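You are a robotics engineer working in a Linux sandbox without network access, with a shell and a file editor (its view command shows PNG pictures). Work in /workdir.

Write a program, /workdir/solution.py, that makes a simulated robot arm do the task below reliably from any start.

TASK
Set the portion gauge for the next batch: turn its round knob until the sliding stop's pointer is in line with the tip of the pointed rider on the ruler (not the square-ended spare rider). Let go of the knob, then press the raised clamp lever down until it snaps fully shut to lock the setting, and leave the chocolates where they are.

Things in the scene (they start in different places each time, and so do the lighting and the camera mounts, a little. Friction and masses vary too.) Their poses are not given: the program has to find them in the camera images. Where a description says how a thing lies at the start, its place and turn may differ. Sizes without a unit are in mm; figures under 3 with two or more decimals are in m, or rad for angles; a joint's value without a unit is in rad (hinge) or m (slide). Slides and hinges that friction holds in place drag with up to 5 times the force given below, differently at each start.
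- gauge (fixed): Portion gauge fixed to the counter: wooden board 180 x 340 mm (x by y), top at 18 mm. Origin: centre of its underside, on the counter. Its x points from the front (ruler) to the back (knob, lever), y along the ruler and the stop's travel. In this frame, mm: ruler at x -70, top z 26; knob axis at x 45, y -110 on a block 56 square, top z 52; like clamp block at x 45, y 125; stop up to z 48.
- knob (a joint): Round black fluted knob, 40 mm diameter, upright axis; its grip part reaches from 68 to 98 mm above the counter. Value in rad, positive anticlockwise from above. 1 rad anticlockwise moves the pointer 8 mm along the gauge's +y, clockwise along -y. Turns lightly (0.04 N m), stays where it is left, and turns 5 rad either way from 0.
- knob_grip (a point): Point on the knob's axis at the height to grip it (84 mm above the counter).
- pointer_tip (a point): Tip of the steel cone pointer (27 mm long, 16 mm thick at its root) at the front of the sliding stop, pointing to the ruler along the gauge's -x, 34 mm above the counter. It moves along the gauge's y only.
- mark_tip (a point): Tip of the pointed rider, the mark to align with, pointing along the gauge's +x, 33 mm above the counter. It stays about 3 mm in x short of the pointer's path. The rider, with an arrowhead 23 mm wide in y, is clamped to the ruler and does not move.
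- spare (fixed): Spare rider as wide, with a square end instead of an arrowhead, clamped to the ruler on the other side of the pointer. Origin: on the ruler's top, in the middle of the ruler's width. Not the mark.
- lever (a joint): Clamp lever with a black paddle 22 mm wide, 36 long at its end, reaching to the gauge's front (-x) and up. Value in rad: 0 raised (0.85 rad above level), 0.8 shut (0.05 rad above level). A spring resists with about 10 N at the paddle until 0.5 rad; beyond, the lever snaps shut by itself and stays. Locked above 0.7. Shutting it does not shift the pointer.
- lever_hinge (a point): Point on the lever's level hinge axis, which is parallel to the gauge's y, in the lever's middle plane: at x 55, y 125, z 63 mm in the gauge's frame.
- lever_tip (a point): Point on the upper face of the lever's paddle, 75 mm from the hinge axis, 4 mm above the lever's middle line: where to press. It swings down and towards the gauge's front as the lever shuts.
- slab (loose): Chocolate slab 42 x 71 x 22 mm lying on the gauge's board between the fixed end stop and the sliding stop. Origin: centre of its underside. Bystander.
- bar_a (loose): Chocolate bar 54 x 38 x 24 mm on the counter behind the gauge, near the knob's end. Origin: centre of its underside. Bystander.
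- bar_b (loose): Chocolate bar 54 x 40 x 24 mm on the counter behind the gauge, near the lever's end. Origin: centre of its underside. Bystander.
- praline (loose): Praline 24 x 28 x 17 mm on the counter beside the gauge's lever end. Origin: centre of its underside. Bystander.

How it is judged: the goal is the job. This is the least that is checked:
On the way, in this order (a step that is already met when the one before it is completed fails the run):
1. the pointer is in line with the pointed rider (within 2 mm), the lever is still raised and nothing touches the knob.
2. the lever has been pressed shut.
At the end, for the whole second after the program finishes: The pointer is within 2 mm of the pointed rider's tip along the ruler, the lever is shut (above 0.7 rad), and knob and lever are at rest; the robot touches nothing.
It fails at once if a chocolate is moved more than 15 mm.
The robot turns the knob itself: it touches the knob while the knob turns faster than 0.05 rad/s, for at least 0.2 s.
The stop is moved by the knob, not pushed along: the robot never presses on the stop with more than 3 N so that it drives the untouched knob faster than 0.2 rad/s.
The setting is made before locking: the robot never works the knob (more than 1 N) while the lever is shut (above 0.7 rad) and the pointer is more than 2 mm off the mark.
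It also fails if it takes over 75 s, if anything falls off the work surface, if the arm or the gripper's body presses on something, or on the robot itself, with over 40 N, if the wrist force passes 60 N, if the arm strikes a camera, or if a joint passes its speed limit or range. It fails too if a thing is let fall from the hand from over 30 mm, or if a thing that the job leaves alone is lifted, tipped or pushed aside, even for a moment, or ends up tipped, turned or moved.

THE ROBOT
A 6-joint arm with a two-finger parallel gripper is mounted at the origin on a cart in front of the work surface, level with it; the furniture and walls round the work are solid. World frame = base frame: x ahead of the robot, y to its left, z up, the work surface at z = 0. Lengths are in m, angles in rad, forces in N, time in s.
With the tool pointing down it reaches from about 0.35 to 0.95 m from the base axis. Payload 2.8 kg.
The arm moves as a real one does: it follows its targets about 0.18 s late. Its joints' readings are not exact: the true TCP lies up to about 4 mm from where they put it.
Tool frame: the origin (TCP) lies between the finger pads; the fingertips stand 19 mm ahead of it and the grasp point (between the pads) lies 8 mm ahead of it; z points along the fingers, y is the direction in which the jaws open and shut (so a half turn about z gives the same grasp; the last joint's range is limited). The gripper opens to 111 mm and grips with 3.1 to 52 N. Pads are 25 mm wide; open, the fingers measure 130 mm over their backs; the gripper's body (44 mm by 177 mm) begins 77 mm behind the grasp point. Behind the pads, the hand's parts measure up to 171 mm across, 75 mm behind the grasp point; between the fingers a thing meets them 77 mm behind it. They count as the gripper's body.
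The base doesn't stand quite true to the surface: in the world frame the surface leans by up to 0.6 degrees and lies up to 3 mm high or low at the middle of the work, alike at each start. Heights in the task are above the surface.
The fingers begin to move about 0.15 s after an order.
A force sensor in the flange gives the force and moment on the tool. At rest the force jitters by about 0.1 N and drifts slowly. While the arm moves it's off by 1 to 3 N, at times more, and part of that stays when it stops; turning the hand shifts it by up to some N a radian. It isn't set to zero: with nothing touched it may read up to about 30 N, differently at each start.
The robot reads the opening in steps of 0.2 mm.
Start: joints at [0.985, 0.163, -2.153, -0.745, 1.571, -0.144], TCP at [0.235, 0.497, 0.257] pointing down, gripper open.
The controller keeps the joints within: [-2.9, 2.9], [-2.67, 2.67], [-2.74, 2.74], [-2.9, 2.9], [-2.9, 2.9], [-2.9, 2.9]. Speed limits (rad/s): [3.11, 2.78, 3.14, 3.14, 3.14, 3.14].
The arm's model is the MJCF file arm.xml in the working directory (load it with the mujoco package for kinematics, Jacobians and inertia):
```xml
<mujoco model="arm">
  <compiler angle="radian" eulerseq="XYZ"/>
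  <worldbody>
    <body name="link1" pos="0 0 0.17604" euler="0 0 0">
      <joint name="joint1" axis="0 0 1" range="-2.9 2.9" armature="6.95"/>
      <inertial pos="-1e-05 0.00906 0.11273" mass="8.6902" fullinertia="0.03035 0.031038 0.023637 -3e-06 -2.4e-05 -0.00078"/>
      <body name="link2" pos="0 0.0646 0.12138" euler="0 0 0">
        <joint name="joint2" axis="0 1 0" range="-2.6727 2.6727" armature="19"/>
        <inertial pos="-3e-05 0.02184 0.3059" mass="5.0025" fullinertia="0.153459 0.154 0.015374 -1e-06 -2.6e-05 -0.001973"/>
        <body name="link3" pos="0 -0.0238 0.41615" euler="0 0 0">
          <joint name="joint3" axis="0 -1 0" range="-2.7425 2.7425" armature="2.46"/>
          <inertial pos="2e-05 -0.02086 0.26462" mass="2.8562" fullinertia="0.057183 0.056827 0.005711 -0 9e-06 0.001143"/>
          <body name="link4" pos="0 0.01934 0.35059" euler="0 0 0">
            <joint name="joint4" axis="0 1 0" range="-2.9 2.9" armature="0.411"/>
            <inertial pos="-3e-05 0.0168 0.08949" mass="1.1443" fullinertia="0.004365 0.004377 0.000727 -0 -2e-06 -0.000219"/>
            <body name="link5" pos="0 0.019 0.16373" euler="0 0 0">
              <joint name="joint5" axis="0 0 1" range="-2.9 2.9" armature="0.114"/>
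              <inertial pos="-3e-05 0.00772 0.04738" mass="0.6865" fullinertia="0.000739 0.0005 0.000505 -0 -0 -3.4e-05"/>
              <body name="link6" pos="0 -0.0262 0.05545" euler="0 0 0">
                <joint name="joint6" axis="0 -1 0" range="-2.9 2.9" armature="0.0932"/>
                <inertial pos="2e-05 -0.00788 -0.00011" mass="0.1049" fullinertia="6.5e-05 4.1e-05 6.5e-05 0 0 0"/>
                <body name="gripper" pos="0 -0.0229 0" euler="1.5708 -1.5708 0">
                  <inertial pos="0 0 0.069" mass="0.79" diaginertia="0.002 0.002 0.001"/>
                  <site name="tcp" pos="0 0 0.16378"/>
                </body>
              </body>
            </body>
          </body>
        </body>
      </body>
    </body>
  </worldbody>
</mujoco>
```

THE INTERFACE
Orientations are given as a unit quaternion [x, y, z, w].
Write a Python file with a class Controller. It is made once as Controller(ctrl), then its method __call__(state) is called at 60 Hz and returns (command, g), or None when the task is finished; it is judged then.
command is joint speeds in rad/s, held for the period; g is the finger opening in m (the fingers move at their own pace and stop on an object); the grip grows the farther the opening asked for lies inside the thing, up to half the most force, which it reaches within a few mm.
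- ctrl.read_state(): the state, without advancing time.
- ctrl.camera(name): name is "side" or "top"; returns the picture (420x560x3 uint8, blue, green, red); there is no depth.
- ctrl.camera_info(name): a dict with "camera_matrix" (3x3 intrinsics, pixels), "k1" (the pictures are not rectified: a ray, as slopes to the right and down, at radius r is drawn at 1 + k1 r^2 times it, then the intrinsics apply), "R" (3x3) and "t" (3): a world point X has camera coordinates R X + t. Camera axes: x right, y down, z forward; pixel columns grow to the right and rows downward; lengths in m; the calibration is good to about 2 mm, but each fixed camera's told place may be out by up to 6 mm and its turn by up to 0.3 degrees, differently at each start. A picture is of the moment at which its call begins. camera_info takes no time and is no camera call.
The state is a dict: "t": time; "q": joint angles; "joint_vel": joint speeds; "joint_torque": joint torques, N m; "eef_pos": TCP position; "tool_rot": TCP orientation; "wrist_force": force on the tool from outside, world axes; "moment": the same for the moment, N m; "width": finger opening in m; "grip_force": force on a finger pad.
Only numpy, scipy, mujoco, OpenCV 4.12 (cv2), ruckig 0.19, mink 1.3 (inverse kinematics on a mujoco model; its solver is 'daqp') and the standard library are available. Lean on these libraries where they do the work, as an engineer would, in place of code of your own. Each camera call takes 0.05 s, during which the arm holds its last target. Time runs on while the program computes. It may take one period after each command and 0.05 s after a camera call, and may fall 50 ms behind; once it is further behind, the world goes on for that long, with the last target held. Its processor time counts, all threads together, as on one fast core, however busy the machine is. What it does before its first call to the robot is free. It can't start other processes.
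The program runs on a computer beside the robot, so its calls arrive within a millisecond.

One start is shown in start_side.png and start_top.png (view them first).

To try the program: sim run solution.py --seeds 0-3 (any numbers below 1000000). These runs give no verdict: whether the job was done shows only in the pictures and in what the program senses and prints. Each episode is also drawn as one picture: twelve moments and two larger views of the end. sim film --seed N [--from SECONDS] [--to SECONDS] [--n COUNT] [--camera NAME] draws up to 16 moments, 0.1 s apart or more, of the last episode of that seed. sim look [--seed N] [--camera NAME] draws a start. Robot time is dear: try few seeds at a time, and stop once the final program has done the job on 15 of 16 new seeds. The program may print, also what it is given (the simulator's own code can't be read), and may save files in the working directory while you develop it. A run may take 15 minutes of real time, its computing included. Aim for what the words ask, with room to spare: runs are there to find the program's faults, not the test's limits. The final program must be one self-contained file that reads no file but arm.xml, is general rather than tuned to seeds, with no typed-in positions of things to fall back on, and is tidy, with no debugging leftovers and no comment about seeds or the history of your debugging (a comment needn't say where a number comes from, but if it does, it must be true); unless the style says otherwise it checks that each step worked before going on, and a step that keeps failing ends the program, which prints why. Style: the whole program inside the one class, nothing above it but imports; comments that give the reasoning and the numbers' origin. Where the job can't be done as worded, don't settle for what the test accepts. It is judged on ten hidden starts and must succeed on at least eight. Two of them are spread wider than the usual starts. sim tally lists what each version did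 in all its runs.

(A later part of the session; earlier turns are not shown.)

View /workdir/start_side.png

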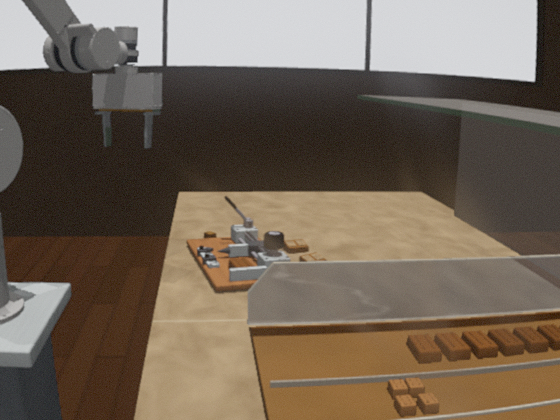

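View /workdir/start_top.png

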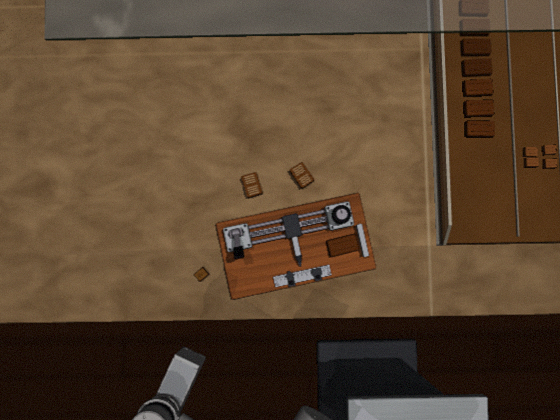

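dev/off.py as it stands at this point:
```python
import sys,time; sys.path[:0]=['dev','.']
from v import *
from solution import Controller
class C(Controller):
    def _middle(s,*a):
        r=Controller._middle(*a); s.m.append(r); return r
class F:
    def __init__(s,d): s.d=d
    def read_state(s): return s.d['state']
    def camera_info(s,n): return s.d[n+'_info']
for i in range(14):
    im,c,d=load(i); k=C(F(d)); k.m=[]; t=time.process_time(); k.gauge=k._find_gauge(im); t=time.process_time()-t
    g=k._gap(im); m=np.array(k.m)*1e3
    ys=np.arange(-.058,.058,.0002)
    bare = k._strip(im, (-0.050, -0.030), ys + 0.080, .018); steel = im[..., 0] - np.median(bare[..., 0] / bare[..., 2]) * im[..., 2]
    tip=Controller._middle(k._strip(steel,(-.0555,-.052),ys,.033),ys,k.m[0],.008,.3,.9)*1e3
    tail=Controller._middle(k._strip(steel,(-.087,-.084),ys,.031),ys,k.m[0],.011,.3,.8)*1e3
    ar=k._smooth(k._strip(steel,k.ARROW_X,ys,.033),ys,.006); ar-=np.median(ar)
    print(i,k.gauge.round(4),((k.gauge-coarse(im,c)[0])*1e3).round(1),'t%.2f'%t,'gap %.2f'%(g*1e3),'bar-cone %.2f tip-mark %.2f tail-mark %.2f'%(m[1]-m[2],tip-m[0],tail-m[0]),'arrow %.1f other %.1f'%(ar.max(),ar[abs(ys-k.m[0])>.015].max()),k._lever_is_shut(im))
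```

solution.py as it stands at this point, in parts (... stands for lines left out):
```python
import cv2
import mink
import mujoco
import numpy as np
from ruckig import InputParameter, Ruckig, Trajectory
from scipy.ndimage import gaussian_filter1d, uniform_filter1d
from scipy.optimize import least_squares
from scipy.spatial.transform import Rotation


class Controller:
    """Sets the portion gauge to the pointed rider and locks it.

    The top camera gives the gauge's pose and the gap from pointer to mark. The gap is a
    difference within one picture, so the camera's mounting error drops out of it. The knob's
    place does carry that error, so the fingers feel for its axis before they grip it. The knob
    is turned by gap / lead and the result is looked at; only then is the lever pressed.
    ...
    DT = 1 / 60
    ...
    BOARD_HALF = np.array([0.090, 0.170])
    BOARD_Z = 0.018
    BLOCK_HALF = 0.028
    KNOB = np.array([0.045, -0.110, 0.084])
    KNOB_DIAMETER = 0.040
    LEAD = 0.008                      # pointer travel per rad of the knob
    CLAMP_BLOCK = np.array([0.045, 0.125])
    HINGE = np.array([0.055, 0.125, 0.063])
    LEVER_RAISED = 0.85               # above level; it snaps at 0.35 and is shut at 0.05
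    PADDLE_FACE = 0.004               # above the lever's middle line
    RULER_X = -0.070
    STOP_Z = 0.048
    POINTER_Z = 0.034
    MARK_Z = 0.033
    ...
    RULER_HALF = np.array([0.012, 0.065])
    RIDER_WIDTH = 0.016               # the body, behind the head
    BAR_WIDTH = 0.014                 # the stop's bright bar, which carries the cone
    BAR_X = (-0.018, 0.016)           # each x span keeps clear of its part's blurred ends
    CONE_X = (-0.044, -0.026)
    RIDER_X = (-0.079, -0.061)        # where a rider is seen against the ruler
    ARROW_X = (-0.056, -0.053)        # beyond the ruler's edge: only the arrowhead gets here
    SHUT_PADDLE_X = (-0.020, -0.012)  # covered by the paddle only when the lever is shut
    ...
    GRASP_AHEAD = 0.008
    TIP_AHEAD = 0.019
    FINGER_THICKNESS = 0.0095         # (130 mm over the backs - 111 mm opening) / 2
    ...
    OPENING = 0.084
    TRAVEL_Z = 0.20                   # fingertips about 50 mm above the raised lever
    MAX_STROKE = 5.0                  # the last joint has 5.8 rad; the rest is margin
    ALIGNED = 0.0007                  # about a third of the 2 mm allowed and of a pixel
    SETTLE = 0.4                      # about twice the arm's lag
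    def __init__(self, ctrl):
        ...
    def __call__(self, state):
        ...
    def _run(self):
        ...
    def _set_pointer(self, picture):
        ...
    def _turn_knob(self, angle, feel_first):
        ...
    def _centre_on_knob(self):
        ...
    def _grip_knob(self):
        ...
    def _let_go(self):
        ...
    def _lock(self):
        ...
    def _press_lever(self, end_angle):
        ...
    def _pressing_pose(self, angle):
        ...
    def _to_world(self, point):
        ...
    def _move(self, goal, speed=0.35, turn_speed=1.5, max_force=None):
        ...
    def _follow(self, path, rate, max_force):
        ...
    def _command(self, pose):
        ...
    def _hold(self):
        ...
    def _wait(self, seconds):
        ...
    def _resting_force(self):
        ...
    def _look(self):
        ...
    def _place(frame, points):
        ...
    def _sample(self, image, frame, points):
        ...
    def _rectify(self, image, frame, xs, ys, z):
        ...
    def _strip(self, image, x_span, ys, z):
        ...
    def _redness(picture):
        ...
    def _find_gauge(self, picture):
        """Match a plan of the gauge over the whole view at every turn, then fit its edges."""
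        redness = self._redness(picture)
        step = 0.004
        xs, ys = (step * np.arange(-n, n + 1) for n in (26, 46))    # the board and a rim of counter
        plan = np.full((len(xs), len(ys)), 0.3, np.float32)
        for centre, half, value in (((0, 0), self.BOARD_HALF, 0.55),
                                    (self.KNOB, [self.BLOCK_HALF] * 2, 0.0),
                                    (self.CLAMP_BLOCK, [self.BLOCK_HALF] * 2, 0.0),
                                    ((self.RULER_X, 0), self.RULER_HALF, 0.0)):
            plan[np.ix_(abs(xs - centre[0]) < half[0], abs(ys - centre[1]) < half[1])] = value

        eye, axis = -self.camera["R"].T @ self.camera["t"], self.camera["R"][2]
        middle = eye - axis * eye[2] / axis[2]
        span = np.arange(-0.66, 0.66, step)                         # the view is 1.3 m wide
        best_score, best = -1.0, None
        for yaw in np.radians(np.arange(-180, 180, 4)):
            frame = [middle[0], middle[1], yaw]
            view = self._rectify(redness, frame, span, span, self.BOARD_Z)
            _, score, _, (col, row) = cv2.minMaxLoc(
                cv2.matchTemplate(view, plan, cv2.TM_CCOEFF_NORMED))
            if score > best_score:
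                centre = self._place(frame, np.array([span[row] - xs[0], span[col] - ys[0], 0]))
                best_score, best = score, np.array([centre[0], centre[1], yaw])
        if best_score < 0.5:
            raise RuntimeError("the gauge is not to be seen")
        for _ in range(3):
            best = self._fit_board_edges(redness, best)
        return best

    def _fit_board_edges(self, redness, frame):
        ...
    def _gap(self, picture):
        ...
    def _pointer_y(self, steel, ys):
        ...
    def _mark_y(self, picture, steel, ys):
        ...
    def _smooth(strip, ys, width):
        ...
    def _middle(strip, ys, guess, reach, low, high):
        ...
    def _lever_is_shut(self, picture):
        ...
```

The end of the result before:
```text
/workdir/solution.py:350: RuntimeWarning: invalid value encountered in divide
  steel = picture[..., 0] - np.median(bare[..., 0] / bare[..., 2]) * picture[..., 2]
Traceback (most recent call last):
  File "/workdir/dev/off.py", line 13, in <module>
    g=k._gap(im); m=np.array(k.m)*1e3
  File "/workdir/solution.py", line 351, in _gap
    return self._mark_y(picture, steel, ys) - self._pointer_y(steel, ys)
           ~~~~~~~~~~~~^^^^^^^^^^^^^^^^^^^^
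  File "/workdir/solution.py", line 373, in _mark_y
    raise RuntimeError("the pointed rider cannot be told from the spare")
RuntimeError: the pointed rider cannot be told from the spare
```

```bash
cd /workdir; cat > dev/t.py <<'E'
exec(open('dev/off.py').read().split('for i in')[0])
im,c,d=load(0);k=C(F(d))
o=k._fit_board_edges
def f(r,fr): print(fr); return o(r,fr)
k._fit_board_edges=f
print(k._find_gauge(im),coarse(im,c))
cv2.imwrite('dev/a.png',k._redness(im)*300)
E
python dev/t.py
```

```text
[-0.10848507  0.20630512  2.58308729]
[-0.1127245   0.19952063  2.51071548]
[-0.1174434   0.19306044  2.43834367]
[-0.12261708  0.18695838  2.36597186] (array([ 0.5014706 ,  0.21188232, -0.24497868]), (338.0946350097656, 178.50621032714844))
[ WARN:0@1.105] global loadsave.cpp:1063 imwrite_ Unsupported depth image for selected encoder is fallbacked to CV_8U.
```

```bash
cd /workdir; python - <<'E'
s=open('solution.py').read()
s=s.replace("""            _, score, _, (col, row) = cv2.minMaxLoc(
                cv2.matchTemplate(view, plan, cv2.TM_CCOEFF_NORMED))
""","""            # A match needs the plan's contrast as well as its shape: the normalised score alone
            # is meaningless on the blank ground outside the picture.
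            shape = cv2.matchTemplate(view, plan, cv2.TM_CCOEFF_NORMED)
            contrast = cv2.matchTemplate(view, plan, cv2.TM_CCOEFF) / (plan.var() * plan.size)
            _, score, _, (col, row) = cv2.minMaxLoc(np.minimum(shape, 2 * contrast))
""")
open('solution.py','w').write(s)
E
sed 's/        if best_score < 0.5:/        print("score",round(best_score,2),end=" ")\n&/' solution.py > dev/solution.py; python dev/off.py; rm dev/solution.py
```

```text
score 0.58 0 [ 0.5013  0.2117 -0.2455] [-0.2 -0.2 -0.6] t1.03 gap -15.92 bar-cone 0.72 tip-mark -0.15 tail-mark 0.21 arrow 30.2 other 1.9 False
score 0.6 1 [0.5168 0.1794 0.224 ] [-0.4  0.3  0.2] t1.06 gap -35.75 bar-cone 0.64 tip-mark -0.36 tail-mark -0.85 arrow 34.7 other 2.7 False
score 0.64 2 [ 0.4886  0.2223 -0.2045] [-0.1  0.3 -0.2] t1.10 gap -27.61 bar-cone 0.22 tip-mark 1.03 tail-mark 1.36 arrow 30.9 other 1.9 False
score 0.59 3 [0.5199 0.1575 0.0428] [-0.2  0.   0.3] t1.07 gap -33.27 bar-cone 0.81 tip-mark -0.31 tail-mark -0.16 arrow 31.9 other 4.2 False
score 0.64 4 [ 0.5617  0.1723 -0.2145] [0.1 1.5 0.9] t1.09 gap -28.52 bar-cone 0.47 tip-mark -0.47 tail-mark -0.60 arrow 33.3 other 3.1 False
score 0.6 5 [ 0.5593  0.2492 -0.1099] [-0.2  1.1  0.7] t1.10 gap 20.32 bar-cone 0.31 tip-mark -0.33 tail-mark -0.70 arrow 35.3 other 3.9 False
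score 0.65 6 [ 0.4717  0.2843 -0.0598] [ 0.2  0.  -0.4] t1.09 gap 23.66 bar-cone 0.09 tip-mark 0.18 tail-mark 0.43 arrow 26.4 other 2.5 False
score 0.64 7 [ 0.4733  0.2402 -0.1349] [-0.1  0.6 -0.3] t1.05 gap -26.61 bar-cone 0.35 tip-mark 0.04 tail-mark -0.21 arrow 35.0 other 2.0 False
score 0.62 8 [0.4794 0.2676 0.1418] [ 0.   0.1 -0.1] t1.03 gap 27.63 bar-cone 0.34 tip-mark -0.07 tail-mark 0.46 arrow 30.1 other 2.0 False
score 0.62 9 [0.4854 0.153  0.1358] [0.  0.  0.3] t1.08 gap 29.77 bar-cone 0.59 tip-mark -0.57 tail-mark -0.74 arrow 27.2 other 5.7 False
score 0.58 10 [ 0.5472  0.248  -0.1774] [-0.2  0.2 -1.7] t1.09 gap -21.80 bar-cone 0.08 tip-mark -0.38 tail-mark -0.26 arrow 37.4 other 2.0 False
score 0.6 11 [ 0.475   0.2797 -0.2344] [-0.3 -0.1  1.2] t1.02 gap 33.26 bar-cone 0.15 tip-mark 1.52 tail-mark 2.52 arrow 26.6 other 3.6 False
score 0.59 12 [ 0.5676  0.1643 -0.1644] [-0.4 -0.7  0.8] t1.08 gap -18.29 bar-cone 0.77 tip-mark -0.65 tail-mark -0.46 arrow 39.1 other 2.0 False
score 0.62 13 [ 0.463   0.3265 -0.1212] [-0.  -0.   0.9] t1.07 gap -18.83 bar-cone 0.01 tip-mark 0.38 tail-mark 0.40 arrow 34.4 other 2.3 False
```

```bash
cd /workdir; cat > dev/t.py <<'E'
exec(open('dev/off.py').read().split('for i in')[0])
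np.set_printoptions(linewidth=200)
out=[]
for i in (11,2,1,3,12,13):
    im,c,d=load(i);k=C(F(d));k.m=[];k.gauge=k._find_gauge(im);k._gap(im)
    u,v=proj(c,k._place(k.gauge,np.array([-.07,k.m[0],.031]))).round().astype(int)
    p=im[v-11:v+11,u-11:u+11]
    if i in(11,3):print(p.mean(2).round().astype(int))
    out.append(cv2.resize(p,None,fx=24,fy=24,interpolation=cv2.INTER_NEAREST))
cv2.imwrite('dev/a.png',np.vstack([np.hstack(out[:3]),np.hstack(out[3:])])*1.5)
E
python dev/t.py
```

View /workdir/dev/a.png

```text
[[ 60  60  64  51  34  34  34  37  38  38  36  36  36  57  64  66  64  63  63  60  64  62]
 [ 56  61  59  47  32  33  34  35  37  37  38  35  37  57  69  68  62  64  65  62  61  62]
 [ 78  79  69  47  30  31  31  29  31  32  37  33  38  53  65  68  69  68  68  65  66  67]
 [145 130 104  78  67  58  46  31  34  33  31  33  40  53  61  66  66  66  65  68  67  68]
 [138 136 124 132 144 130 100  70  61  51  39  39  43  45  54  63  61  61  63  65  65  66]
 [124 137 134 138 130 130 137 141 133  94  57  48  46  46  53  59  59  61  60  62  61  62]
 [124 138 128 135 132 136 125  94  75  49  45  46  48  46  43  48  70  75  66  59  58  59]
 [125 146 143 134 125 137 129  84  47  42  42  44  46  47  44  56 102 111  93  83  80  77]
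 [135 148 145 132 132 148 150 126  75  45  46  45  46  48  46  44  71  95 130 147 142 126]
 [150 151 151 136 137 149 150 134  83  44  46  47  45  46  43  47  64 103 138 129 126 120]
 [142 144 150 148 149 153 153 117  58  42  45  47  45  43  50  63  73  99 137 138 137 123]
 [106 124 144 145 146 150 149 111  53  43  48  47  45  47  57  76  74  78 124 150 147 131]
 [123 149 147 146 144 146 129  82  44  43  43  43  47  44  56  77  86  93 125 147 132 119]
 [128 151 148 145 151 153 133  82  37  23  12  24  39  43  65  88 126 150 149 146 126 126]
 [ 43  50  65  92 130 152 117  56  23  13   9   9  30  43  65  91 127 147 149 148 147 148]
 [ 35  31  35  37  45  55  50  41  28  13  10  14  24  50  78 121 146 145 143 142 145 146]
 [ 45  50  44  38  50  51  43  48  32  20  14  15  25  48  75 123 150 151 147 144 143 143]
 [ 34  36  40  42  49  51  48  43  45  34  22  22  25  32  50  90 130 144 141 142 146 149]
 [ 44  46  45  41  38  37  34  33  38  43  36  24  22  31  34  37  41  45  64  97 129 142]
 [ 53  48  42  44  44  46  46  41  33  33  30  30  30  32  32  35  32  30  34  43  44  46]
 [ 84  70  53  53  46  44  44  48  46  47  45  40  40  34  35  32  32  32  47  59  61  44]
 [ 82  84  83  84  67  54  53  50  43  50  46  49  49  50  44  40  37  37  38  45  51  52]]
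[[ 84  82  79  81  77  76  76  73  73  76  77  75  75  74  73  74  72  73  70  74  72  71]
 [ 72  70  68  69  67  66  69  67  69  68  71  71  70  69  70  69  70  69  71  70  69  72]
 [ 66  66  67  67  69  68  68  68  72  70  68  68  74  72  73  74  71  74  73  73  70  75]
 [ 71  70  71  72  73  73  72  73  75  71  47  51  68  73  73  73  73  72  72  71  70  72]
 [ 68  70  69  69  68  67  70  70  66  46  35  51  59  68  69  69  67  67  66  69  69  74]
 [ 65  65  64  62  71  68  80  79  48  35  47  56  55  60  61  88  91  88  73  83  95 111]
 [ 88  76  78  77 103  89 111 112  63  44  53  58  56  50  67 147 169 172 138 150 149 160]
 [173 132 145 152 162 131 134 118  54  52  55  59  56  52  51  74 109 162 165 169 152 160]
 [159 127 142 158 165 126  80  71  47  52  56  55  55  52  48  67 108 158 148 158 165 172]
 [164 129 143 175 178 132 143 136  64  53  56  56  54  53  56 133 179 188 150 160 186 188]
 [190 131 145 189 190 134 150 168  99  46  51  55  54  52  64 153 193 185 152 159 182 182]
 [187 142 150 187 188 144 155 170 108  48  51  56  54  48  65 154 188 184 181 181 181 180]
 [191 187 188 189 189 186 190 192 133  56  51  53  41  43  59 150 187 185 182 181 179 180]
 [184 185 187 185 186 186 190 191 132  52  34  28  31  30  49 144 185 184 184 182 183 184]
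 [187 186 186 185 187 186 192 190 130  42  30  42  42  40  43 114 173 190 188 185 184 180]
 [191 192 191 186 180 185 187 186 123  43  35  44  45  38  43 110 173 193 192 188 188 160]
 [195 191 189 161 131 131 133 122  75  43  41  43  44  44  45  56  77  86  85  82  84  78]
 [ 84  86  83  80  74  76  75  71  46  47  59  50  43  50  56  57  62  68  66  63  66  66]
 [ 66  65  66  64  65  66  64  47  28  43  54  51  54  57  55  52  53  56  58  61  61  57]
 [ 58  63  59  61  62  59  62  61  52  48  46  49  53  61  67  65  64  64  71  77  79  79]
 [ 74  79  78  80  88  93  96  95  93  94  94  95  90  94  94  94  95  93  97  95  95  92]
 [ 99  97  96  94  92  93  92  91  92  93  90  91  90  90  88  94  91  94  94  94  94  95]]
[ WARN:0@6.667] global loadsave.cpp:1063 imwrite_ Unsupported depth image for selected encoder is fallbacked to CV_8U.
```

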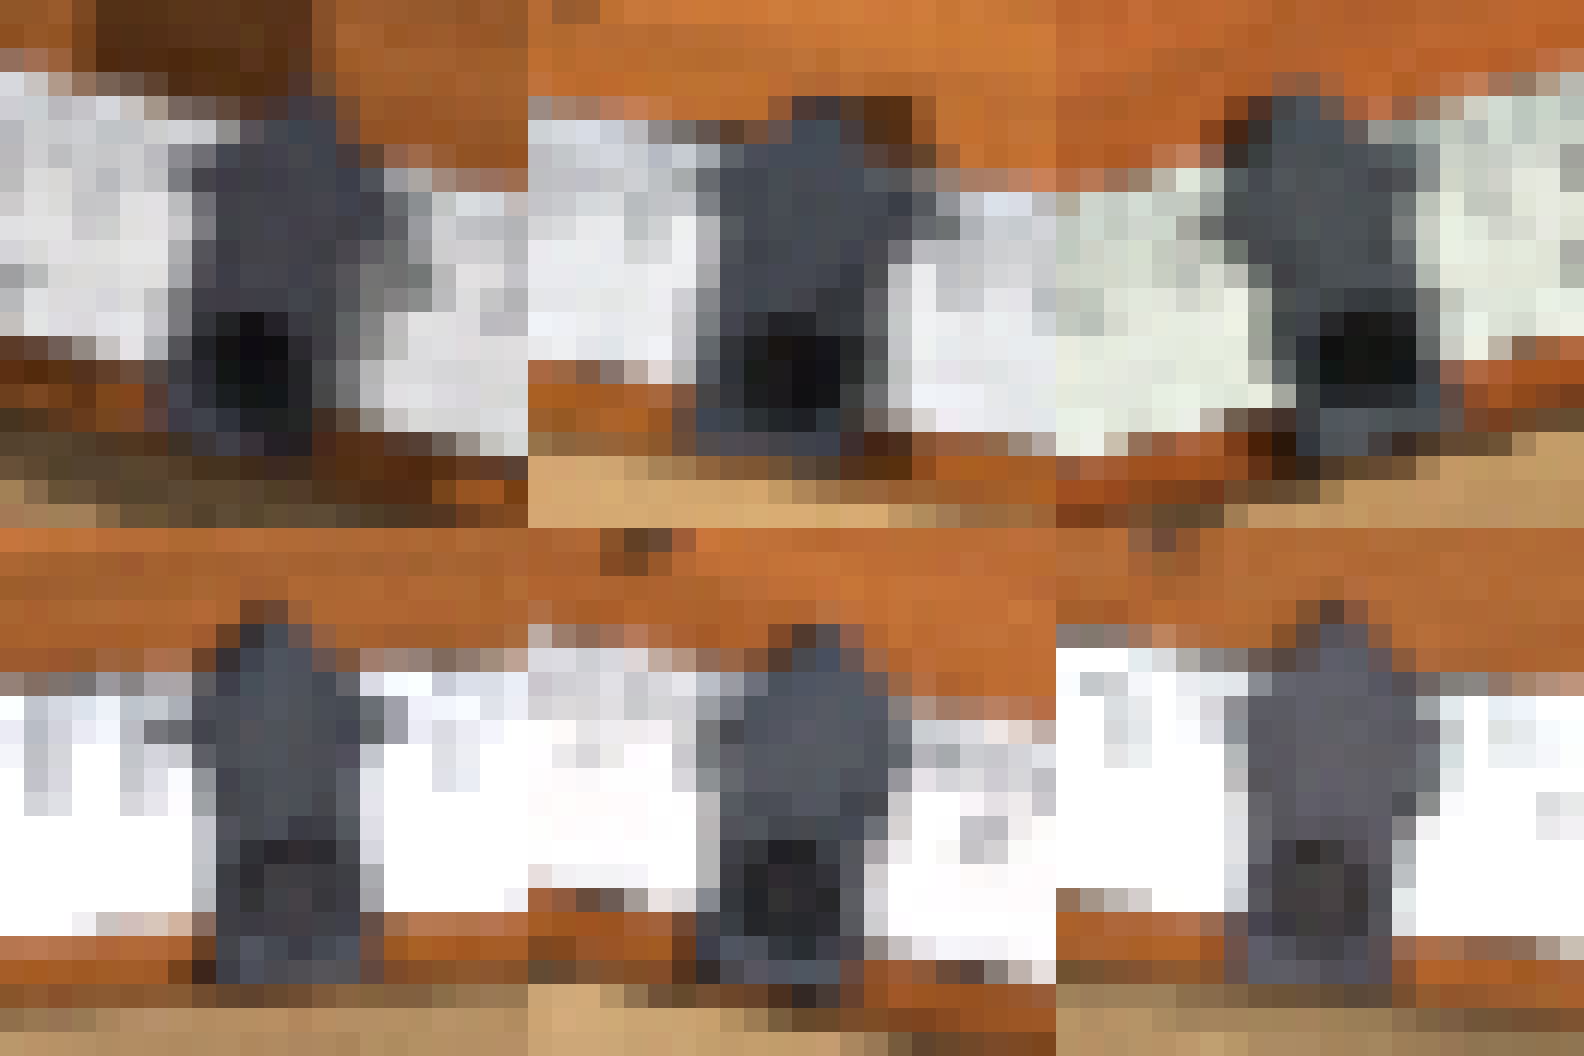

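```bash
cd /workdir; cat > dev/mk.sh <<'E'
sed 's/^class Controller:/class Base:/' solution.py > dev/logged.py
cat >> dev/logged.py <<'F'

import pickle
class Controller(Base):
    def __init__(s,c): s.log=[]; s.pics=[]; super().__init__(c); s.id=int(abs(s.camera['t'][0])*1e7); print('id',s.id)
    def _look(s):
        p=super()._look(); s.pics.append(p); return p
    def __call__(s,st):
        r=super().__call__(st)
        s.log.append(np.r_[st['t'],st['eef_pos'],s.pose,st['wrist_force'],st['moment'],st['width'],s.opening,st['grip_force'],st['q'],s.target.q])
        if r is None:
            pickle.dump(dict(log=np.array(s.log),pics=s.pics,top_info=s.camera,gauge=s.gauge,offset=s.offset,side=s.ctrl.camera('side'),side_info=s.ctrl.camera_info('side'),state=st),open(f'/workdir/data/r{s.id}.pkl','wb')); print('offset',s.offset*1e3,'gauge',s.gauge)
        return r
F
E
sh dev/mk.sh; time sim run dev/logged.py --seeds 1; ls pics; python -c "import matplotlib"
```

```text
seed 1: ran (37.8 s, 0.88 s of it while the program computed)
  peaks (forces smoothed over 0.04 s; joint_speed as a share of its limit): {'wrist_N': 13.95, 'joint_speed': 0.48}
  printed:
    id 3256412
    The mark is -35.8 mm from the pointer
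    After turning: -0.2 mm
    Locked, with the mark -0.2 mm from the pointer
    offset [  5.60501112 -10.33156391] gauge [0.51680456 0.17935314 0.22398756]
seed 1 drawn, picture: /workdir/pics/film_15_1.png
1 run
film_15_1.png

real	0m32.124s
user	0m0.020s
sys	0m0.012s
Traceback (most recent call last):
  File "<string>", line 1, in <module>
    import matplotlib
ModuleNotFoundError: No module named 'matplotlib'
```

View /workdir/pics/film_15_1.png

```bash
cd /workdir; cat > dev/lg.py <<'E'
import pickle,sys,numpy as np
L=pickle.load(open(f'data/r{sys.argv[1]}.pkl','rb'))['log']
a,b,n=map(float,sys.argv[2:5])
for r in L[(L[:,0]>a)&(L[:,0]<b)][::int(n)]:
    print('%5.2f'%r[0],'p %6.1f %6.1f %6.1f'%tuple(r[1:4]*1e3),'e %5.1f %5.1f %5.1f'%tuple((r[1:4]-r[4:7])*1e3),'F %5.1f %5.1f %5.1f'%tuple(r[8:11]-L[0,8:11]),'Mz %5.2f'%(r[13]-L[0,13]),'w %5.1f %5.1f g %4.1f'%(r[14]*1e3,r[15]*1e3,r[16]),'q6 %5.2f %5.2f'%(r[22],r[28]))
E
python dev/lg.py 3256412 0 40 15
```

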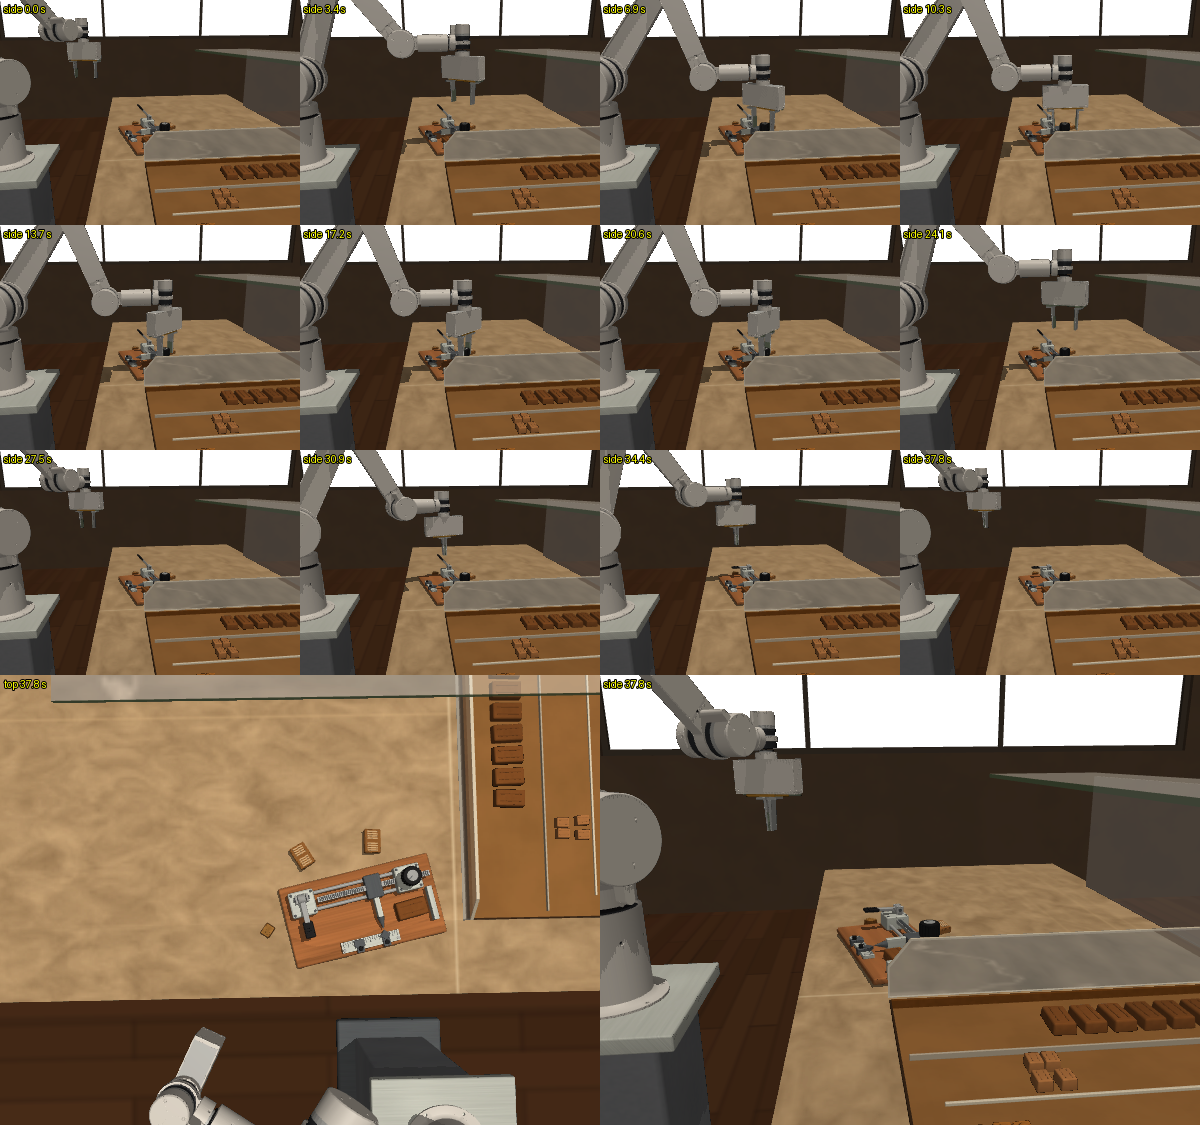

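```text
 1.20 p  234.9  496.8  256.8 e  -0.0   0.0   0.0 F  -0.2   0.1  -0.1 Mz -0.00 w 111.0  84.0 g  0.0 q6 -0.14 -0.14
 1.45 p  236.1  495.7  256.3 e -20.6  24.6   3.0 F   0.1   1.5  -0.3 Mz  0.00 w 101.4  84.0 g  0.0 q6 -0.15 -0.18
 1.70 p  269.3  456.6  250.0 e -42.4  50.6   5.6 F  -1.3  -0.0  -0.5 Mz  0.00 w  84.3  84.0 g  0.0 q6 -0.21 -0.30
 1.95 p  324.8  392.4  242.5 e -43.0  52.9   7.2 F   1.3   1.3  -0.8 Mz  0.00 w  84.1  84.0 g  0.0 q6 -0.33 -0.42
 2.20 p  381.4  326.3  236.6 e -42.5  53.3  10.4 F   0.9   1.0  -1.4 Mz -0.01 w  84.1  84.0 g  0.0 q6 -0.45 -0.54
 2.45 p  434.4  258.5  225.7 e -45.7  52.0   8.6 F  -0.7  -1.2  -0.2 Mz -0.02 w  84.1  84.0 g  0.0 q6 -0.56 -0.65
 2.70 p  489.8  192.4  215.9 e -46.4  52.4   8.0 F  -0.8  -0.7   1.0 Mz -0.01 w  84.1  84.0 g  0.0 q6 -0.67 -0.74
 2.95 p  546.0  127.0  207.5 e -34.6  39.5   6.8 F  -2.2  -1.0   0.5 Mz -0.02 w  84.1  84.0 g  0.0 q6 -0.75 -0.79
 3.20 p  580.4   86.9  201.6 e  -4.7   4.8   1.6 F   0.4  -0.6  -0.6 Mz -0.02 w  84.1  84.0 g  0.0 q6 -0.79 -0.80
 3.45 p  585.0   83.2  202.0 e  -0.1   1.1   2.0 F  -1.3   0.6   0.3 Mz -0.01 w  84.1  84.0 g  0.0 q6 -0.80 -0.80
 3.70 p  585.4   82.5  200.9 e   0.3   0.4   3.3 F  -0.7   0.1  -0.7 Mz -0.02 w  84.1  84.0 g  0.0 q6 -0.80 -0.80
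 3.95 p  586.3   82.2  196.2 e   1.2   0.1  11.7 F  -1.2  -0.3  -0.3 Mz -0.01 w  84.1  84.0 g  0.0 q6 -0.80 -0.80
 4.20 p  586.7   82.1  181.8 e   1.6   0.0  12.3 F  -1.0  -0.9   0.0 Mz -0.03 w  84.1  84.0 g  0.0 q6 -0.80 -0.80
 4.45 p  585.9   82.1  166.4 e   0.8  -0.0  11.9 F  -1.0  -0.8   0.3 Mz -0.03 w  84.1  84.0 g  0.0 q6 -0.80 -0.80
 4.70 p  585.7   82.1  151.4 e   0.6  -0.0  11.9 F  -0.7  -0.7  -0.4 Mz -0.01 w  84.1  84.0 g  0.0 q6 -0.80 -0.80
 4.95 p  585.7   82.1  136.4 e   0.6   0.0  11.9 F  -0.9  -1.1  -0.2 Mz -0.02 w  84.1  84.0 g  0.0 q6 -0.80 -0.80
 5.20 p  585.7   82.1  121.4 e   0.6   0.0  11.9 F  -0.7   0.3   0.4 Mz -0.01 w  84.1  84.0 g  0.0 q6 -0.80 -0.80
 5.45 p  585.7   82.1  106.4 e   0.6   0.0  10.8 F  -0.9  -0.7   0.1 Mz -0.01 w  84.1  84.0 g  0.0 q6 -0.80 -0.80
 5.70 p  585.3   82.1   93.9 e   0.1  -0.0   1.9 F  -1.0  -0.3  -0.2 Mz -0.02 w  84.1  84.0 g  0.0 q6 -0.80 -0.80
 5.95 p  585.7   82.1   92.8 e   0.6  -0.0   0.8 F  -1.3   0.0   0.1 Mz -0.02 w  84.1  84.0 g  0.0 q6 -0.80 -0.80
 6.20 p  585.8   82.1   92.8 e   0.6   0.0   0.8 F  -1.2   0.0   0.5 Mz -0.02 w  84.1  84.0 g  0.0 q6 -0.80 -0.80
 6.45 p  585.8   82.1   92.8 e   0.6  -0.0   0.8 F  -1.2  -0.3   0.3 Mz -0.01 w  84.1  82.0 g  0.0 q6 -0.80 -0.80
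 6.70 p  585.8   82.1   92.8 e   0.7  -0.0   0.8 F  -1.2  -0.2   0.3 Mz -0.01 w  81.5  79.0 g  0.0 q6 -0.80 -0.80
 6.95 p  585.8   82.1   92.8 e   0.6   0.0   0.8 F  -1.1   0.0   0.1 Mz -0.02 w  78.4  76.0 g  0.0 q6 -0.80 -0.80
 7.20 p  585.5   82.1   92.1 e   0.4  -0.0   0.1 F  -1.4  -0.5   0.2 Mz -0.02 w  75.6  73.0 g  0.0 q6 -0.80 -0.80
 7.45 p  585.5   82.1   92.0 e   0.4  -0.0   0.0 F  -1.1  -0.5   0.2 Mz -0.02 w  72.5  70.0 g  0.0 q6 -0.80 -0.80
 7.70 p  585.5   82.1   92.0 e   0.4  -0.0   0.0 F  -1.1  -0.6   0.2 Mz -0.02 w  69.4  67.0 g  0.0 q6 -0.80 -0.80
 7.95 p  585.5   82.1   92.0 e   0.4  -0.0   0.0 F  -1.3  -0.5   0.2 Mz -0.02 w  66.6  64.0 g  0.0 q6 -0.80 -0.80
 8.20 p  585.5   82.1   92.0 e   0.4  -0.0   0.0 F  -1.1  -0.3   0.2 Mz -0.02 w  63.5  61.0 g  0.0 q6 -0.80 -0.80
 8.45 p  585.7   81.4   92.1 e   0.5  -0.7   0.1 F   3.4  -2.5  -4.3 Mz  0.04 w  61.3  84.0 g  2.3 q6 -0.80 -0.80
 8.70 p  585.7   81.4   92.2 e  -0.4   0.2   0.2 F  -1.4  -0.2   0.3 Mz -0.02 w  83.0  84.0 g  0.0 q6 -0.80 -0.80
 8.95 p  586.0   79.2   91.4 e  -6.9   4.6  -0.6 F  -1.7   0.1  -0.7 Mz -0.02 w  84.1  84.0 g  0.0 q6 -0.80 -0.81
 9.20 p  592.5   74.2   92.0 e  -0.6  -0.1  -0.0 F  -0.5  -0.2   0.5 Mz -0.02 w  84.1  84.0 g  0.0 q6 -0.81 -0.81
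 9.45 p  593.4   74.2   92.3 e   0.2  -0.1   0.3 F  -1.0  -0.0   0.3 Mz -0.01 w  84.1  84.0 g  0.0 q6 -0.81 -0.81
 9.70 p  593.6   74.2   92.3 e   0.4  -0.1   0.3 F  -0.5   0.3   0.6 Mz -0.02 w  84.1  84.0 g  0.0 q6 -0.83 -0.94
 9.95 p  593.6   74.2   92.3 e   0.4  -0.1   0.3 F  -0.2  -0.1  -0.8 Mz -0.02 w  84.1  84.0 g  0.0 q6 -1.03 -1.30
10.20 p  593.6   74.2   92.3 e   0.4  -0.1   0.3 F   1.0   1.2   0.7 Mz  0.02 w  84.1  84.0 g  0.0 q6 -1.39 -1.67
10.45 p  593.6   74.2   92.3 e   0.4  -0.1   0.3 F   1.4   2.4   1.5 Mz  0.04 w  84.1  84.0 g  0.0 q6 -1.76 -2.05
10.70 p  593.6   74.2   92.3 e   0.4  -0.1   0.3 F   1.2   3.0   0.4 Mz  0.07 w  84.1  84.0 g  0.0 q6 -2.13 -2.35
10.95 p  593.6   74.2   92.3 e   0.4  -0.1   0.3 F   1.2   4.3   0.1 Mz  0.09 w  84.1  84.0 g  0.0 q6 -2.35 -2.38
11.20 p  593.6   74.2   92.3 e   0.4  -0.1   0.3 F   1.5   4.0  -0.2 Mz  0.08 w  84.1  84.0 g  0.0 q6 -2.38 -2.38
11.45 p  593.6   74.4   92.3 e   0.4   0.0   0.3 F   1.5   3.7  -0.3 Mz  0.08 w  84.1  84.0 g  0.0 q6 -2.38 -2.38
11.70 p  593.6   74.4   92.3 e   0.4   0.1   0.3 F   1.4   3.4  -0.1 Mz  0.09 w  83.4  81.0 g  0.0 q6 -2.38 -2.38
11.95 p  593.6   74.4   92.3 e   0.4   0.1   0.3 F   1.2   3.5  -0.2 Mz  0.08 w  80.4  78.0 g  0.0 q6 -2.38 -2.38
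12.20 p  593.6   74.4   92.3 e   0.4   0.1   0.3 F   1.5   3.8  -0.6 Mz  0.09 w  77.5  75.0 g  0.0 q6 -2.38 -2.38
12.45 p  593.3   74.4   92.0 e   0.1   0.1   0.0 F   1.4   3.3   0.1 Mz  0.10 w  74.5  72.0 g  0.0 q6 -2.38 -2.38
12.70 p  593.3   74.4   92.0 e   0.1   0.1   0.0 F   1.3   3.5   0.1 Mz  0.09 w  71.4  69.0 g  0.0 q6 -2.38 -2.38
12.95 p  593.5   74.4   92.1 e   0.3   0.1   0.1 F   1.2   3.7   0.7 Mz  0.10 w  68.5  66.0 g  0.0 q6 -2.38 -2.38
13.20 p  594.0   74.4   92.5 e   0.8   0.1   0.5 F   1.2   3.0   0.3 Mz  0.09 w  65.5  63.0 g  0.0 q6 -2.38 -2.38
13.45 p  594.0   74.4   92.5 e   0.8   0.1   0.5 F   1.4   2.9   0.2 Mz  0.09 w  62.4  60.0 g  0.0 q6 -2.38 -2.38
13.70 p  594.0   74.4   92.5 e   0.8   0.1   0.5 F   1.2   3.3   0.1 Mz  0.09 w  59.6  57.0 g  0.0 q6 -2.38 -2.38
13.95 p  594.0   74.4   92.5 e   0.8   0.1   0.5 F   1.3   3.2   0.4 Mz  0.09 w  56.5  54.0 g  0.0 q6 -2.38 -2.38
14.20 p  594.0   74.4   92.5 e   0.8   0.1   0.5 F   1.4   3.5   0.2 Mz  0.10 w  53.4  51.0 g  0.0 q6 -2.38 -2.38
14.45 p  594.0   74.4   92.5 e   0.8   0.1   0.5 F   0.9   3.2   0.4 Mz  0.09 w  50.4  48.0 g  0.0 q6 -2.38 -2.38
14.70 p  594.0   74.4   92.5 e   0.8   0.1   0.5 F   1.6   3.4   0.3 Mz  0.09 w  47.5  45.0 g  0.0 q6 -2.38 -2.38
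14.95 p  593.9   73.8   92.4 e   0.7  -0.5   0.4 F   1.0   3.9   0.3 Mz  0.09 w  49.5  84.0 g  0.0 q6 -2.38 -2.38
15.20 p  593.9   73.8   92.3 e   1.4   0.2   0.3 F   1.1   3.6   0.1 Mz  0.09 w  79.1  84.0 g  0.0 q6 -2.38 -2.38
15.45 p  594.0   72.9   92.4 e   3.3   1.2   0.4 F   1.3   3.4   0.3 Mz  0.09 w  83.9  84.0 g  0.0 q6 -2.38 -2.39
15.70 p  591.4   71.7   90.9 e   0.7  -0.1  -1.1 F   0.9   3.2  -0.4 Mz  0.09 w  84.1  84.0 g  0.0 q6 -2.39 -2.39
15.95 p  591.4   71.7   92.4 e   0.7  -0.1   0.4 F   0.6   3.8  -0.2 Mz  0.09 w  84.1  48.0 g  0.0 q6 -2.39 -2.39
16.20 p  591.3   71.7   92.5 e   0.6  -0.0   0.5 F   0.2   3.7  -0.2 Mz  0.10 w  70.7  48.0 g  0.0 q6 -2.39 -2.39
16.45 p  591.2   71.7   92.5 e   0.5  -0.0   0.5 F   0.6   3.6  -0.1 Mz  0.10 w  48.6  48.0 g  0.0 q6 -2.39 -2.39
16.70 p  591.2   71.7   92.5 e   0.5  -0.0   0.5 F   0.1   3.7  -0.1 Mz  0.10 w  47.5  43.7 g  0.0 q6 -2.39 -2.39
16.95 p  591.2   71.7   92.5 e   0.5  -0.0   0.5 F   0.1   3.4  -0.0 Mz  0.10 w  42.7  38.7 g  0.0 q6 -2.39 -2.39
17.20 p  591.3   71.9   92.6 e   0.6   0.1   0.6 F   4.6   4.4  -3.6 Mz  0.06 w  39.6  33.7 g 26.0 q6 -2.39 -2.39
17.45 p  591.3   71.9   92.6 e   0.6   0.1   0.6 F   4.3   4.9  -3.3 Mz  0.06 w  39.6  31.7 g 26.0 q6 -2.39 -2.39
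17.70 p  591.3   71.9   92.6 e   0.6   0.1   0.6 F   4.5   4.7  -3.6 Mz  0.05 w  39.6  31.7 g 26.0 q6 -2.39 -2.39
17.95 p  591.3   71.9   92.6 e   0.6   0.1   0.6 F   4.4   4.8  -3.7 Mz  0.16 w  39.6  31.7 g 26.0 q6 -2.38 -2.30
18.20 p  591.3   71.9   92.6 e   0.6   0.1   0.6 F   6.2   3.7  -2.9 Mz  0.13 w  39.6  31.7 g 26.0 q6 -2.23 -2.02
18.45 p  591.3   71.9   92.6 e   0.6   0.1   0.6 F   4.8   3.5  -3.1 Mz  0.12 w  39.6  31.7 g 26.0 q6 -1.95 -1.72
18.70 p  591.3   71.9   92.6 e   0.6   0.1   0.6 F   6.1   2.3  -3.3 Mz  0.09 w  39.6  31.7 g 26.0 q6 -1.65 -1.42
18.95 p  591.3   71.9   92.6 e   0.6   0.1   0.6 F   6.8   1.4  -4.8 Mz  0.07 w  39.6  31.7 g 26.0 q6 -1.35 -1.12
19.20 p  591.3   71.9   92.6 e   0.6   0.1   0.6 F   6.1   0.4  -4.6 Mz  0.04 w  39.6  31.7 g 26.0 q6 -1.05 -0.82
19.45 p  591.3   71.9   92.6 e   0.6   0.1   0.6 F   6.2  -1.2  -4.9 Mz  0.02 w  39.6  31.7 g 26.0 q6 -0.75 -0.52
19.70 p  591.3   71.8   92.6 e   0.6   0.1   0.6 F   4.4  -1.9  -5.0 Mz  0.01 w  39.6  31.7 g 26.0 q6 -0.45 -0.22
19.95 p  591.3   71.8   92.6 e   0.6   0.0   0.6 F   4.1  -1.2  -5.3 Mz  0.02 w  39.6  31.7 g 26.0 q6 -0.15  0.08
20.20 p  591.3   71.8   92.6 e   0.6   0.0   0.6 F   1.8  -0.4  -3.4 Mz  0.02 w  39.6  31.7 g 26.0 q6  0.15  0.38
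20.45 p  591.3   71.8   92.6 e   0.6  -0.0   0.6 F   0.8  -1.2  -4.2 Mz  0.02 w  39.6  31.7 g 26.0 q6  0.45  0.68
20.70 p  591.3   71.8   92.6 e   0.6   0.0   0.6 F  -2.1  -0.4  -0.4 Mz  0.05 w  39.6  31.7 g 26.0 q6  0.75  0.98
20.95 p  591.3   71.8   92.6 e   0.6   0.0   0.6 F  -5.0  -0.2  -0.2 Mz  0.07 w  39.6  31.7 g 26.0 q6  1.05  1.28
21.20 p  591.3   71.8   92.5 e   0.5   0.0   0.5 F  -6.5   2.7   0.2 Mz  0.10 w  39.6  31.7 g 26.0 q6  1.35  1.58
21.45 p  591.2   71.8   92.5 e   0.5   0.1   0.5 F  -6.4   3.5   2.1 Mz  0.11 w  39.6  31.7 g 26.0 q6  1.65  1.88
21.70 p  591.3   71.9   92.5 e   0.5   0.1   0.5 F  -5.6   5.0   1.6 Mz  0.11 w  39.6  31.7 g 26.0 q6  1.94  2.08
21.95 p  591.3   71.9   92.5 e   0.5   0.1   0.5 F  -4.8   5.4   0.1 Mz  0.12 w  39.6  31.7 g 26.0 q6  2.07  2.08
22.20 p  591.3   71.9   92.5 e   0.5   0.1   0.5 F  -4.5   5.4   0.7 Mz  0.13 w  39.6  31.7 g 26.0 q6  2.08  2.08
22.45 p  591.3   71.9   92.6 e   0.6   0.1   0.6 F  -3.4   5.4  -0.3 Mz  0.09 w  45.6  84.0 g  0.0 q6  2.08  2.08
22.70 p  591.3   71.9   92.6 e   0.6   0.1   0.6 F  -3.7   5.2  -0.1 Mz  0.08 w  75.3  84.0 g  0.0 q6  2.08  2.08
22.95 p  591.3   71.9   92.6 e   0.6   0.1  -5.3 F  -3.4   5.7  -0.0 Mz  0.09 w  83.9  84.0 g  0.0 q6  2.08  2.08
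23.20 p  589.1   71.9  107.9 e  -1.6   0.1 -52.6 F  -1.6   5.9  -1.2 Mz  0.09 w  84.1  84.0 g  0.0 q6  2.08  2.08
23.45 p  589.2   71.9  173.9 e  -1.5   0.1 -25.8 F  -4.1   6.2   1.3 Mz  0.08 w  84.1  84.0 g  0.0 q6  2.08  2.08
23.70 p  589.6   71.9  200.1 e  -1.1   0.1   0.1 F  -3.0   5.6  -0.9 Mz  0.10 w  84.1  84.0 g  0.0 q6  2.08  2.08
23.95 p  590.6   71.9  200.8 e   0.0  -0.0   0.8 F  -2.9   6.0  -0.3 Mz  0.09 w  84.1  84.0 g  0.0 q6  2.08  2.08
24.20 p  590.8   71.8  201.0 e  18.5 -21.9  -2.0 F  -3.1   4.6   0.2 Mz  0.08 w  84.1  84.0 g  0.0 q6  2.06  1.95
24.45 p  564.7  100.7  201.3 e  33.3 -41.9  -8.2 F  -2.9   3.7   0.4 Mz  0.09 w  84.1  84.0 g  0.0 q6  1.88  1.68
24.70 p  525.4  150.0  209.7 e  35.4 -42.1  -6.4 F  -4.3   5.5  -0.7 Mz  0.05 w  84.1  84.0 g  0.0 q6  1.61  1.41
24.95 p  485.6  200.2  217.7 e  37.0 -41.3  -5.0 F  -4.2   3.4  -1.5 Mz  0.02 w  84.1  84.0 g  0.0 q6  1.35  1.15
25.20 p  445.7  250.7  225.7 e  38.4 -40.3  -3.6 F  -3.7   1.6   0.1 Mz -0.01 w  84.1  84.0 g  0.0 q6  1.09  0.89
25.45 p  404.6  300.9  232.5 e  38.7 -39.5  -3.4 F  -4.0  -0.4  -0.5 Mz -0.03 w  84.1  84.0 g  0.0 q6  0.84  0.65
25.70 p  359.6  348.5  234.8 e  35.1 -41.4  -7.7 F  -1.4  -1.3  -1.2 Mz -0.02 w  84.1  84.0 g  0.0 q6  0.59  0.40
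25.95 p  319.0  398.4  244.1 e  35.9 -40.8  -5.1 F  -1.1   0.3   1.2 Mz -0.03 w  84.1  84.0 g  0.0 q6  0.35  0.15
26.20 p  278.3  448.4  253.0 e  33.7 -37.0  -2.3 F   0.3   0.6  -0.4 Mz -0.01 w  84.1  84.0 g  0.0 q6  0.10 -0.08
26.45 p  245.4  487.2  257.2 e  10.5  -9.7   0.4 F  -1.0   0.8  -0.5 Mz -0.00 w  84.1  84.0 g  0.0 q6 -0.10 -0.14
26.70 p  237.7  495.4  258.0 e   2.8  -1.5   1.2 F  -0.1   0.3   0.3 Mz  0.00 w  84.1  84.0 g  0.0 q6 -0.14 -0.14
27.25 p  235.3  497.1  257.5 e  -3.1   2.6   1.3 F   0.3  -0.1  -0.1 Mz -0.01 w  84.1   0.0 g  0.0 q6 -0.14 -0.16
27.50 p  244.9  492.1  257.0 e -44.8  32.5  10.8 F  -1.4   1.2   0.4 Mz  0.01 w  62.6   0.0 g  0.0 q6 -0.21 -0.39
27.75 p  304.4  453.6  246.4 e -56.7  42.6  14.2 F  -0.5   1.7   0.1 Mz  0.02 w  32.0   0.0 g  0.0 q6 -0.47 -0.71
28.00 p  374.3  404.1  230.1 e -58.2  41.7  11.7 F   1.3  -0.3   0.9 Mz  0.02 w   2.6   0.0 g  0.0 q6 -0.79 -1.02
28.25 p  444.6  355.2  214.4 e -57.5  40.0   9.5 F   1.0   0.9   0.2 Mz  0.04 w   0.4   0.0 g  0.0 q6 -1.09 -1.31
28.50 p  506.1  313.1  200.8 e -20.9  14.8   0.8 F   3.8   1.7   0.5 Mz  0.05 w   0.4   0.0 g  0.0 q6 -1.34 -1.41
28.75 p  523.3  301.4  198.8 e  -3.6   3.1  -1.2 F   1.3   1.7   0.1 Mz  0.05 w   0.4   0.0 g  0.0 q6 -1.41 -1.41
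29.00 p  526.3  299.3  200.3 e  -0.7   1.1   0.5 F   1.9   2.8   0.1 Mz  0.05 w   0.4   0.0 g  0.0 q6 -1.41 -1.41
29.25 p  528.0  298.9  201.0 e   1.0   0.6   9.5 F   1.0   2.5  -0.1 Mz  0.04 w   0.4   0.0 g  0.0 q6 -1.41 -1.41
29.50 p  530.4  299.6  191.3 e   3.4   1.4  14.8 F   1.3   2.6   0.1 Mz  0.05 w   0.4   0.0 g  0.0 q6 -1.41 -1.41
29.75 p  528.1  298.7  173.7 e   1.1   0.4  12.2 F   1.3   1.9   0.3 Mz  0.05 w   0.4   0.0 g  0.0 q6 -1.41 -1.41
30.00 p  527.6  298.5  158.6 e   0.7   0.2  10.8 F   1.9   2.2  -0.2 Mz  0.05 w   0.4   0.0 g  0.0 q6 -1.41 -1.41
30.25 p  527.2  298.3  146.4 e   0.2   0.0   1.7 F   1.3   2.9   0.0 Mz  0.04 w   0.4   0.0 g  0.0 q6 -1.41 -1.41
30.50 p  527.5  298.4  145.6 e   0.6   0.2   0.9 F   1.7   3.0   0.1 Mz  0.04 w   0.4   0.0 g  0.0 q6 -1.41 -1.41
30.75 p  527.5  298.4  145.6 e   0.9   0.3   1.0 F   1.5   3.0  -0.0 Mz  0.05 w   0.4   0.0 g  0.0 q6 -1.41 -1.41
31.00 p  526.3  298.0  144.8 e   4.5   0.9   3.0 F   2.0   2.1   0.1 Mz  0.05 w   0.4   0.0 g  0.0 q6 -1.41 -1.41
31.25 p  521.3  295.9  141.7 e   5.8   0.3   4.4 F   1.7   2.4   0.4 Mz  0.03 w   0.4   0.0 g  0.0 q6 -1.41 -1.41
31.50 p  516.6  294.0  137.6 e   6.9  -0.3   5.5 F   5.9   3.9   5.0 Mz  0.03 w   0.4   0.0 g  3.3 q6 -1.41 -1.41
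31.75 p  511.5  292.5  132.8 e   7.0  -0.6   6.5 F   2.4   6.9   6.2 Mz  0.02 w   0.4   0.0 g  3.0 q6 -1.41 -1.40
32.00 p  505.8  291.3  126.2 e   5.8  -0.8   6.3 F   0.9   5.4   5.8 Mz  0.03 w   0.4   0.0 g  2.3 q6 -1.40 -1.40
32.25 p  500.6  290.6  118.9 e   4.4  -0.7   5.9 F   3.8   0.4   1.8 Mz  0.05 w   0.4   0.0 g  1.2 q6 -1.40 -1.40
32.50 p  495.7  290.9  111.4 e   2.5   0.3   5.6 F   1.2   2.0   0.4 Mz  0.06 w   0.4   0.0 g  0.2 q6 -1.40 -1.40
32.75 p  492.9  290.8  104.3 e   1.6   0.6   4.9 F   0.7   1.5   0.9 Mz  0.05 w   0.4   0.0 g  0.0 q6 -1.40 -1.40
33.00 p  491.5  290.2   99.1 e   0.4   0.1   0.7 F   0.9   2.0   0.7 Mz  0.05 w   0.4   0.0 g  0.0 q6 -1.40 -1.40
33.25 p  491.6  290.3   99.1 e   0.5   0.2   0.6 F   1.0   1.8   0.5 Mz  0.06 w   0.4   0.0 g  0.0 q6 -1.40 -1.40
33.50 p  491.6  290.3   99.1 e   0.5   0.2  -9.9 F   1.2   1.8   0.6 Mz  0.05 w   0.4   0.0 g  0.0 q6 -1.40 -1.40
33.75 p  486.6  288.2  114.9 e  -4.5  -1.9 -59.4 F   1.1   2.2  -1.9 Mz  0.04 w   0.4   0.0 g  0.0 q6 -1.40 -1.40
34.00 p  489.6  289.5  181.2 e  -1.5  -0.6 -18.8 F   1.5   0.4   1.2 Mz  0.04 w   0.4   0.0 g  0.0 q6 -1.40 -1.40
34.25 p  489.6  289.5  196.5 e  -1.4  -0.6  -3.5 F   1.2   2.0   0.2 Mz  0.04 w   0.4   0.0 g  0.0 q6 -1.40 -1.40
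34.50 p  490.6  289.9  197.7 e   0.9  -1.3  -2.6 F   1.7   1.8  -0.0 Mz  0.05 w   0.4   0.0 g  0.0 q6 -1.40 -1.39
34.75 p  486.4  297.8  204.1 e  37.8 -26.6  -5.4 F   2.2  -0.0  -0.1 Mz  0.04 w   0.4   0.0 g  0.0 q6 -1.36 -1.20
35.00 p  437.0  339.7  216.7 e  55.5 -38.9  -7.6 F   1.2  -0.7   0.7 Mz  0.03 w   0.4   0.0 g  0.0 q6 -1.12 -0.88
35.25 p  370.6  394.3  232.7 e  56.2 -38.4  -6.5 F   1.2  -0.4  -1.0 Mz  0.02 w   0.4   0.0 g  0.0 q6 -0.80 -0.54
35.50 p  299.9  445.4  243.1 e  48.4 -38.1 -10.0 F   2.1  -1.6   0.9 Mz  0.01 w   0.4   0.0 g  0.0 q6 -0.46 -0.23
35.75 p  246.0  488.5  255.6 e  11.1  -8.4  -1.3 F   0.5   0.2   0.4 Mz -0.01 w   0.4   0.0 g  0.0 q6 -0.20 -0.14
36.00 p  235.5  496.6  258.5 e   0.6  -0.3   1.6 F   0.0  -0.0   0.4 Mz -0.01 w   0.4   0.0 g  0.0 q6 -0.15 -0.14
```

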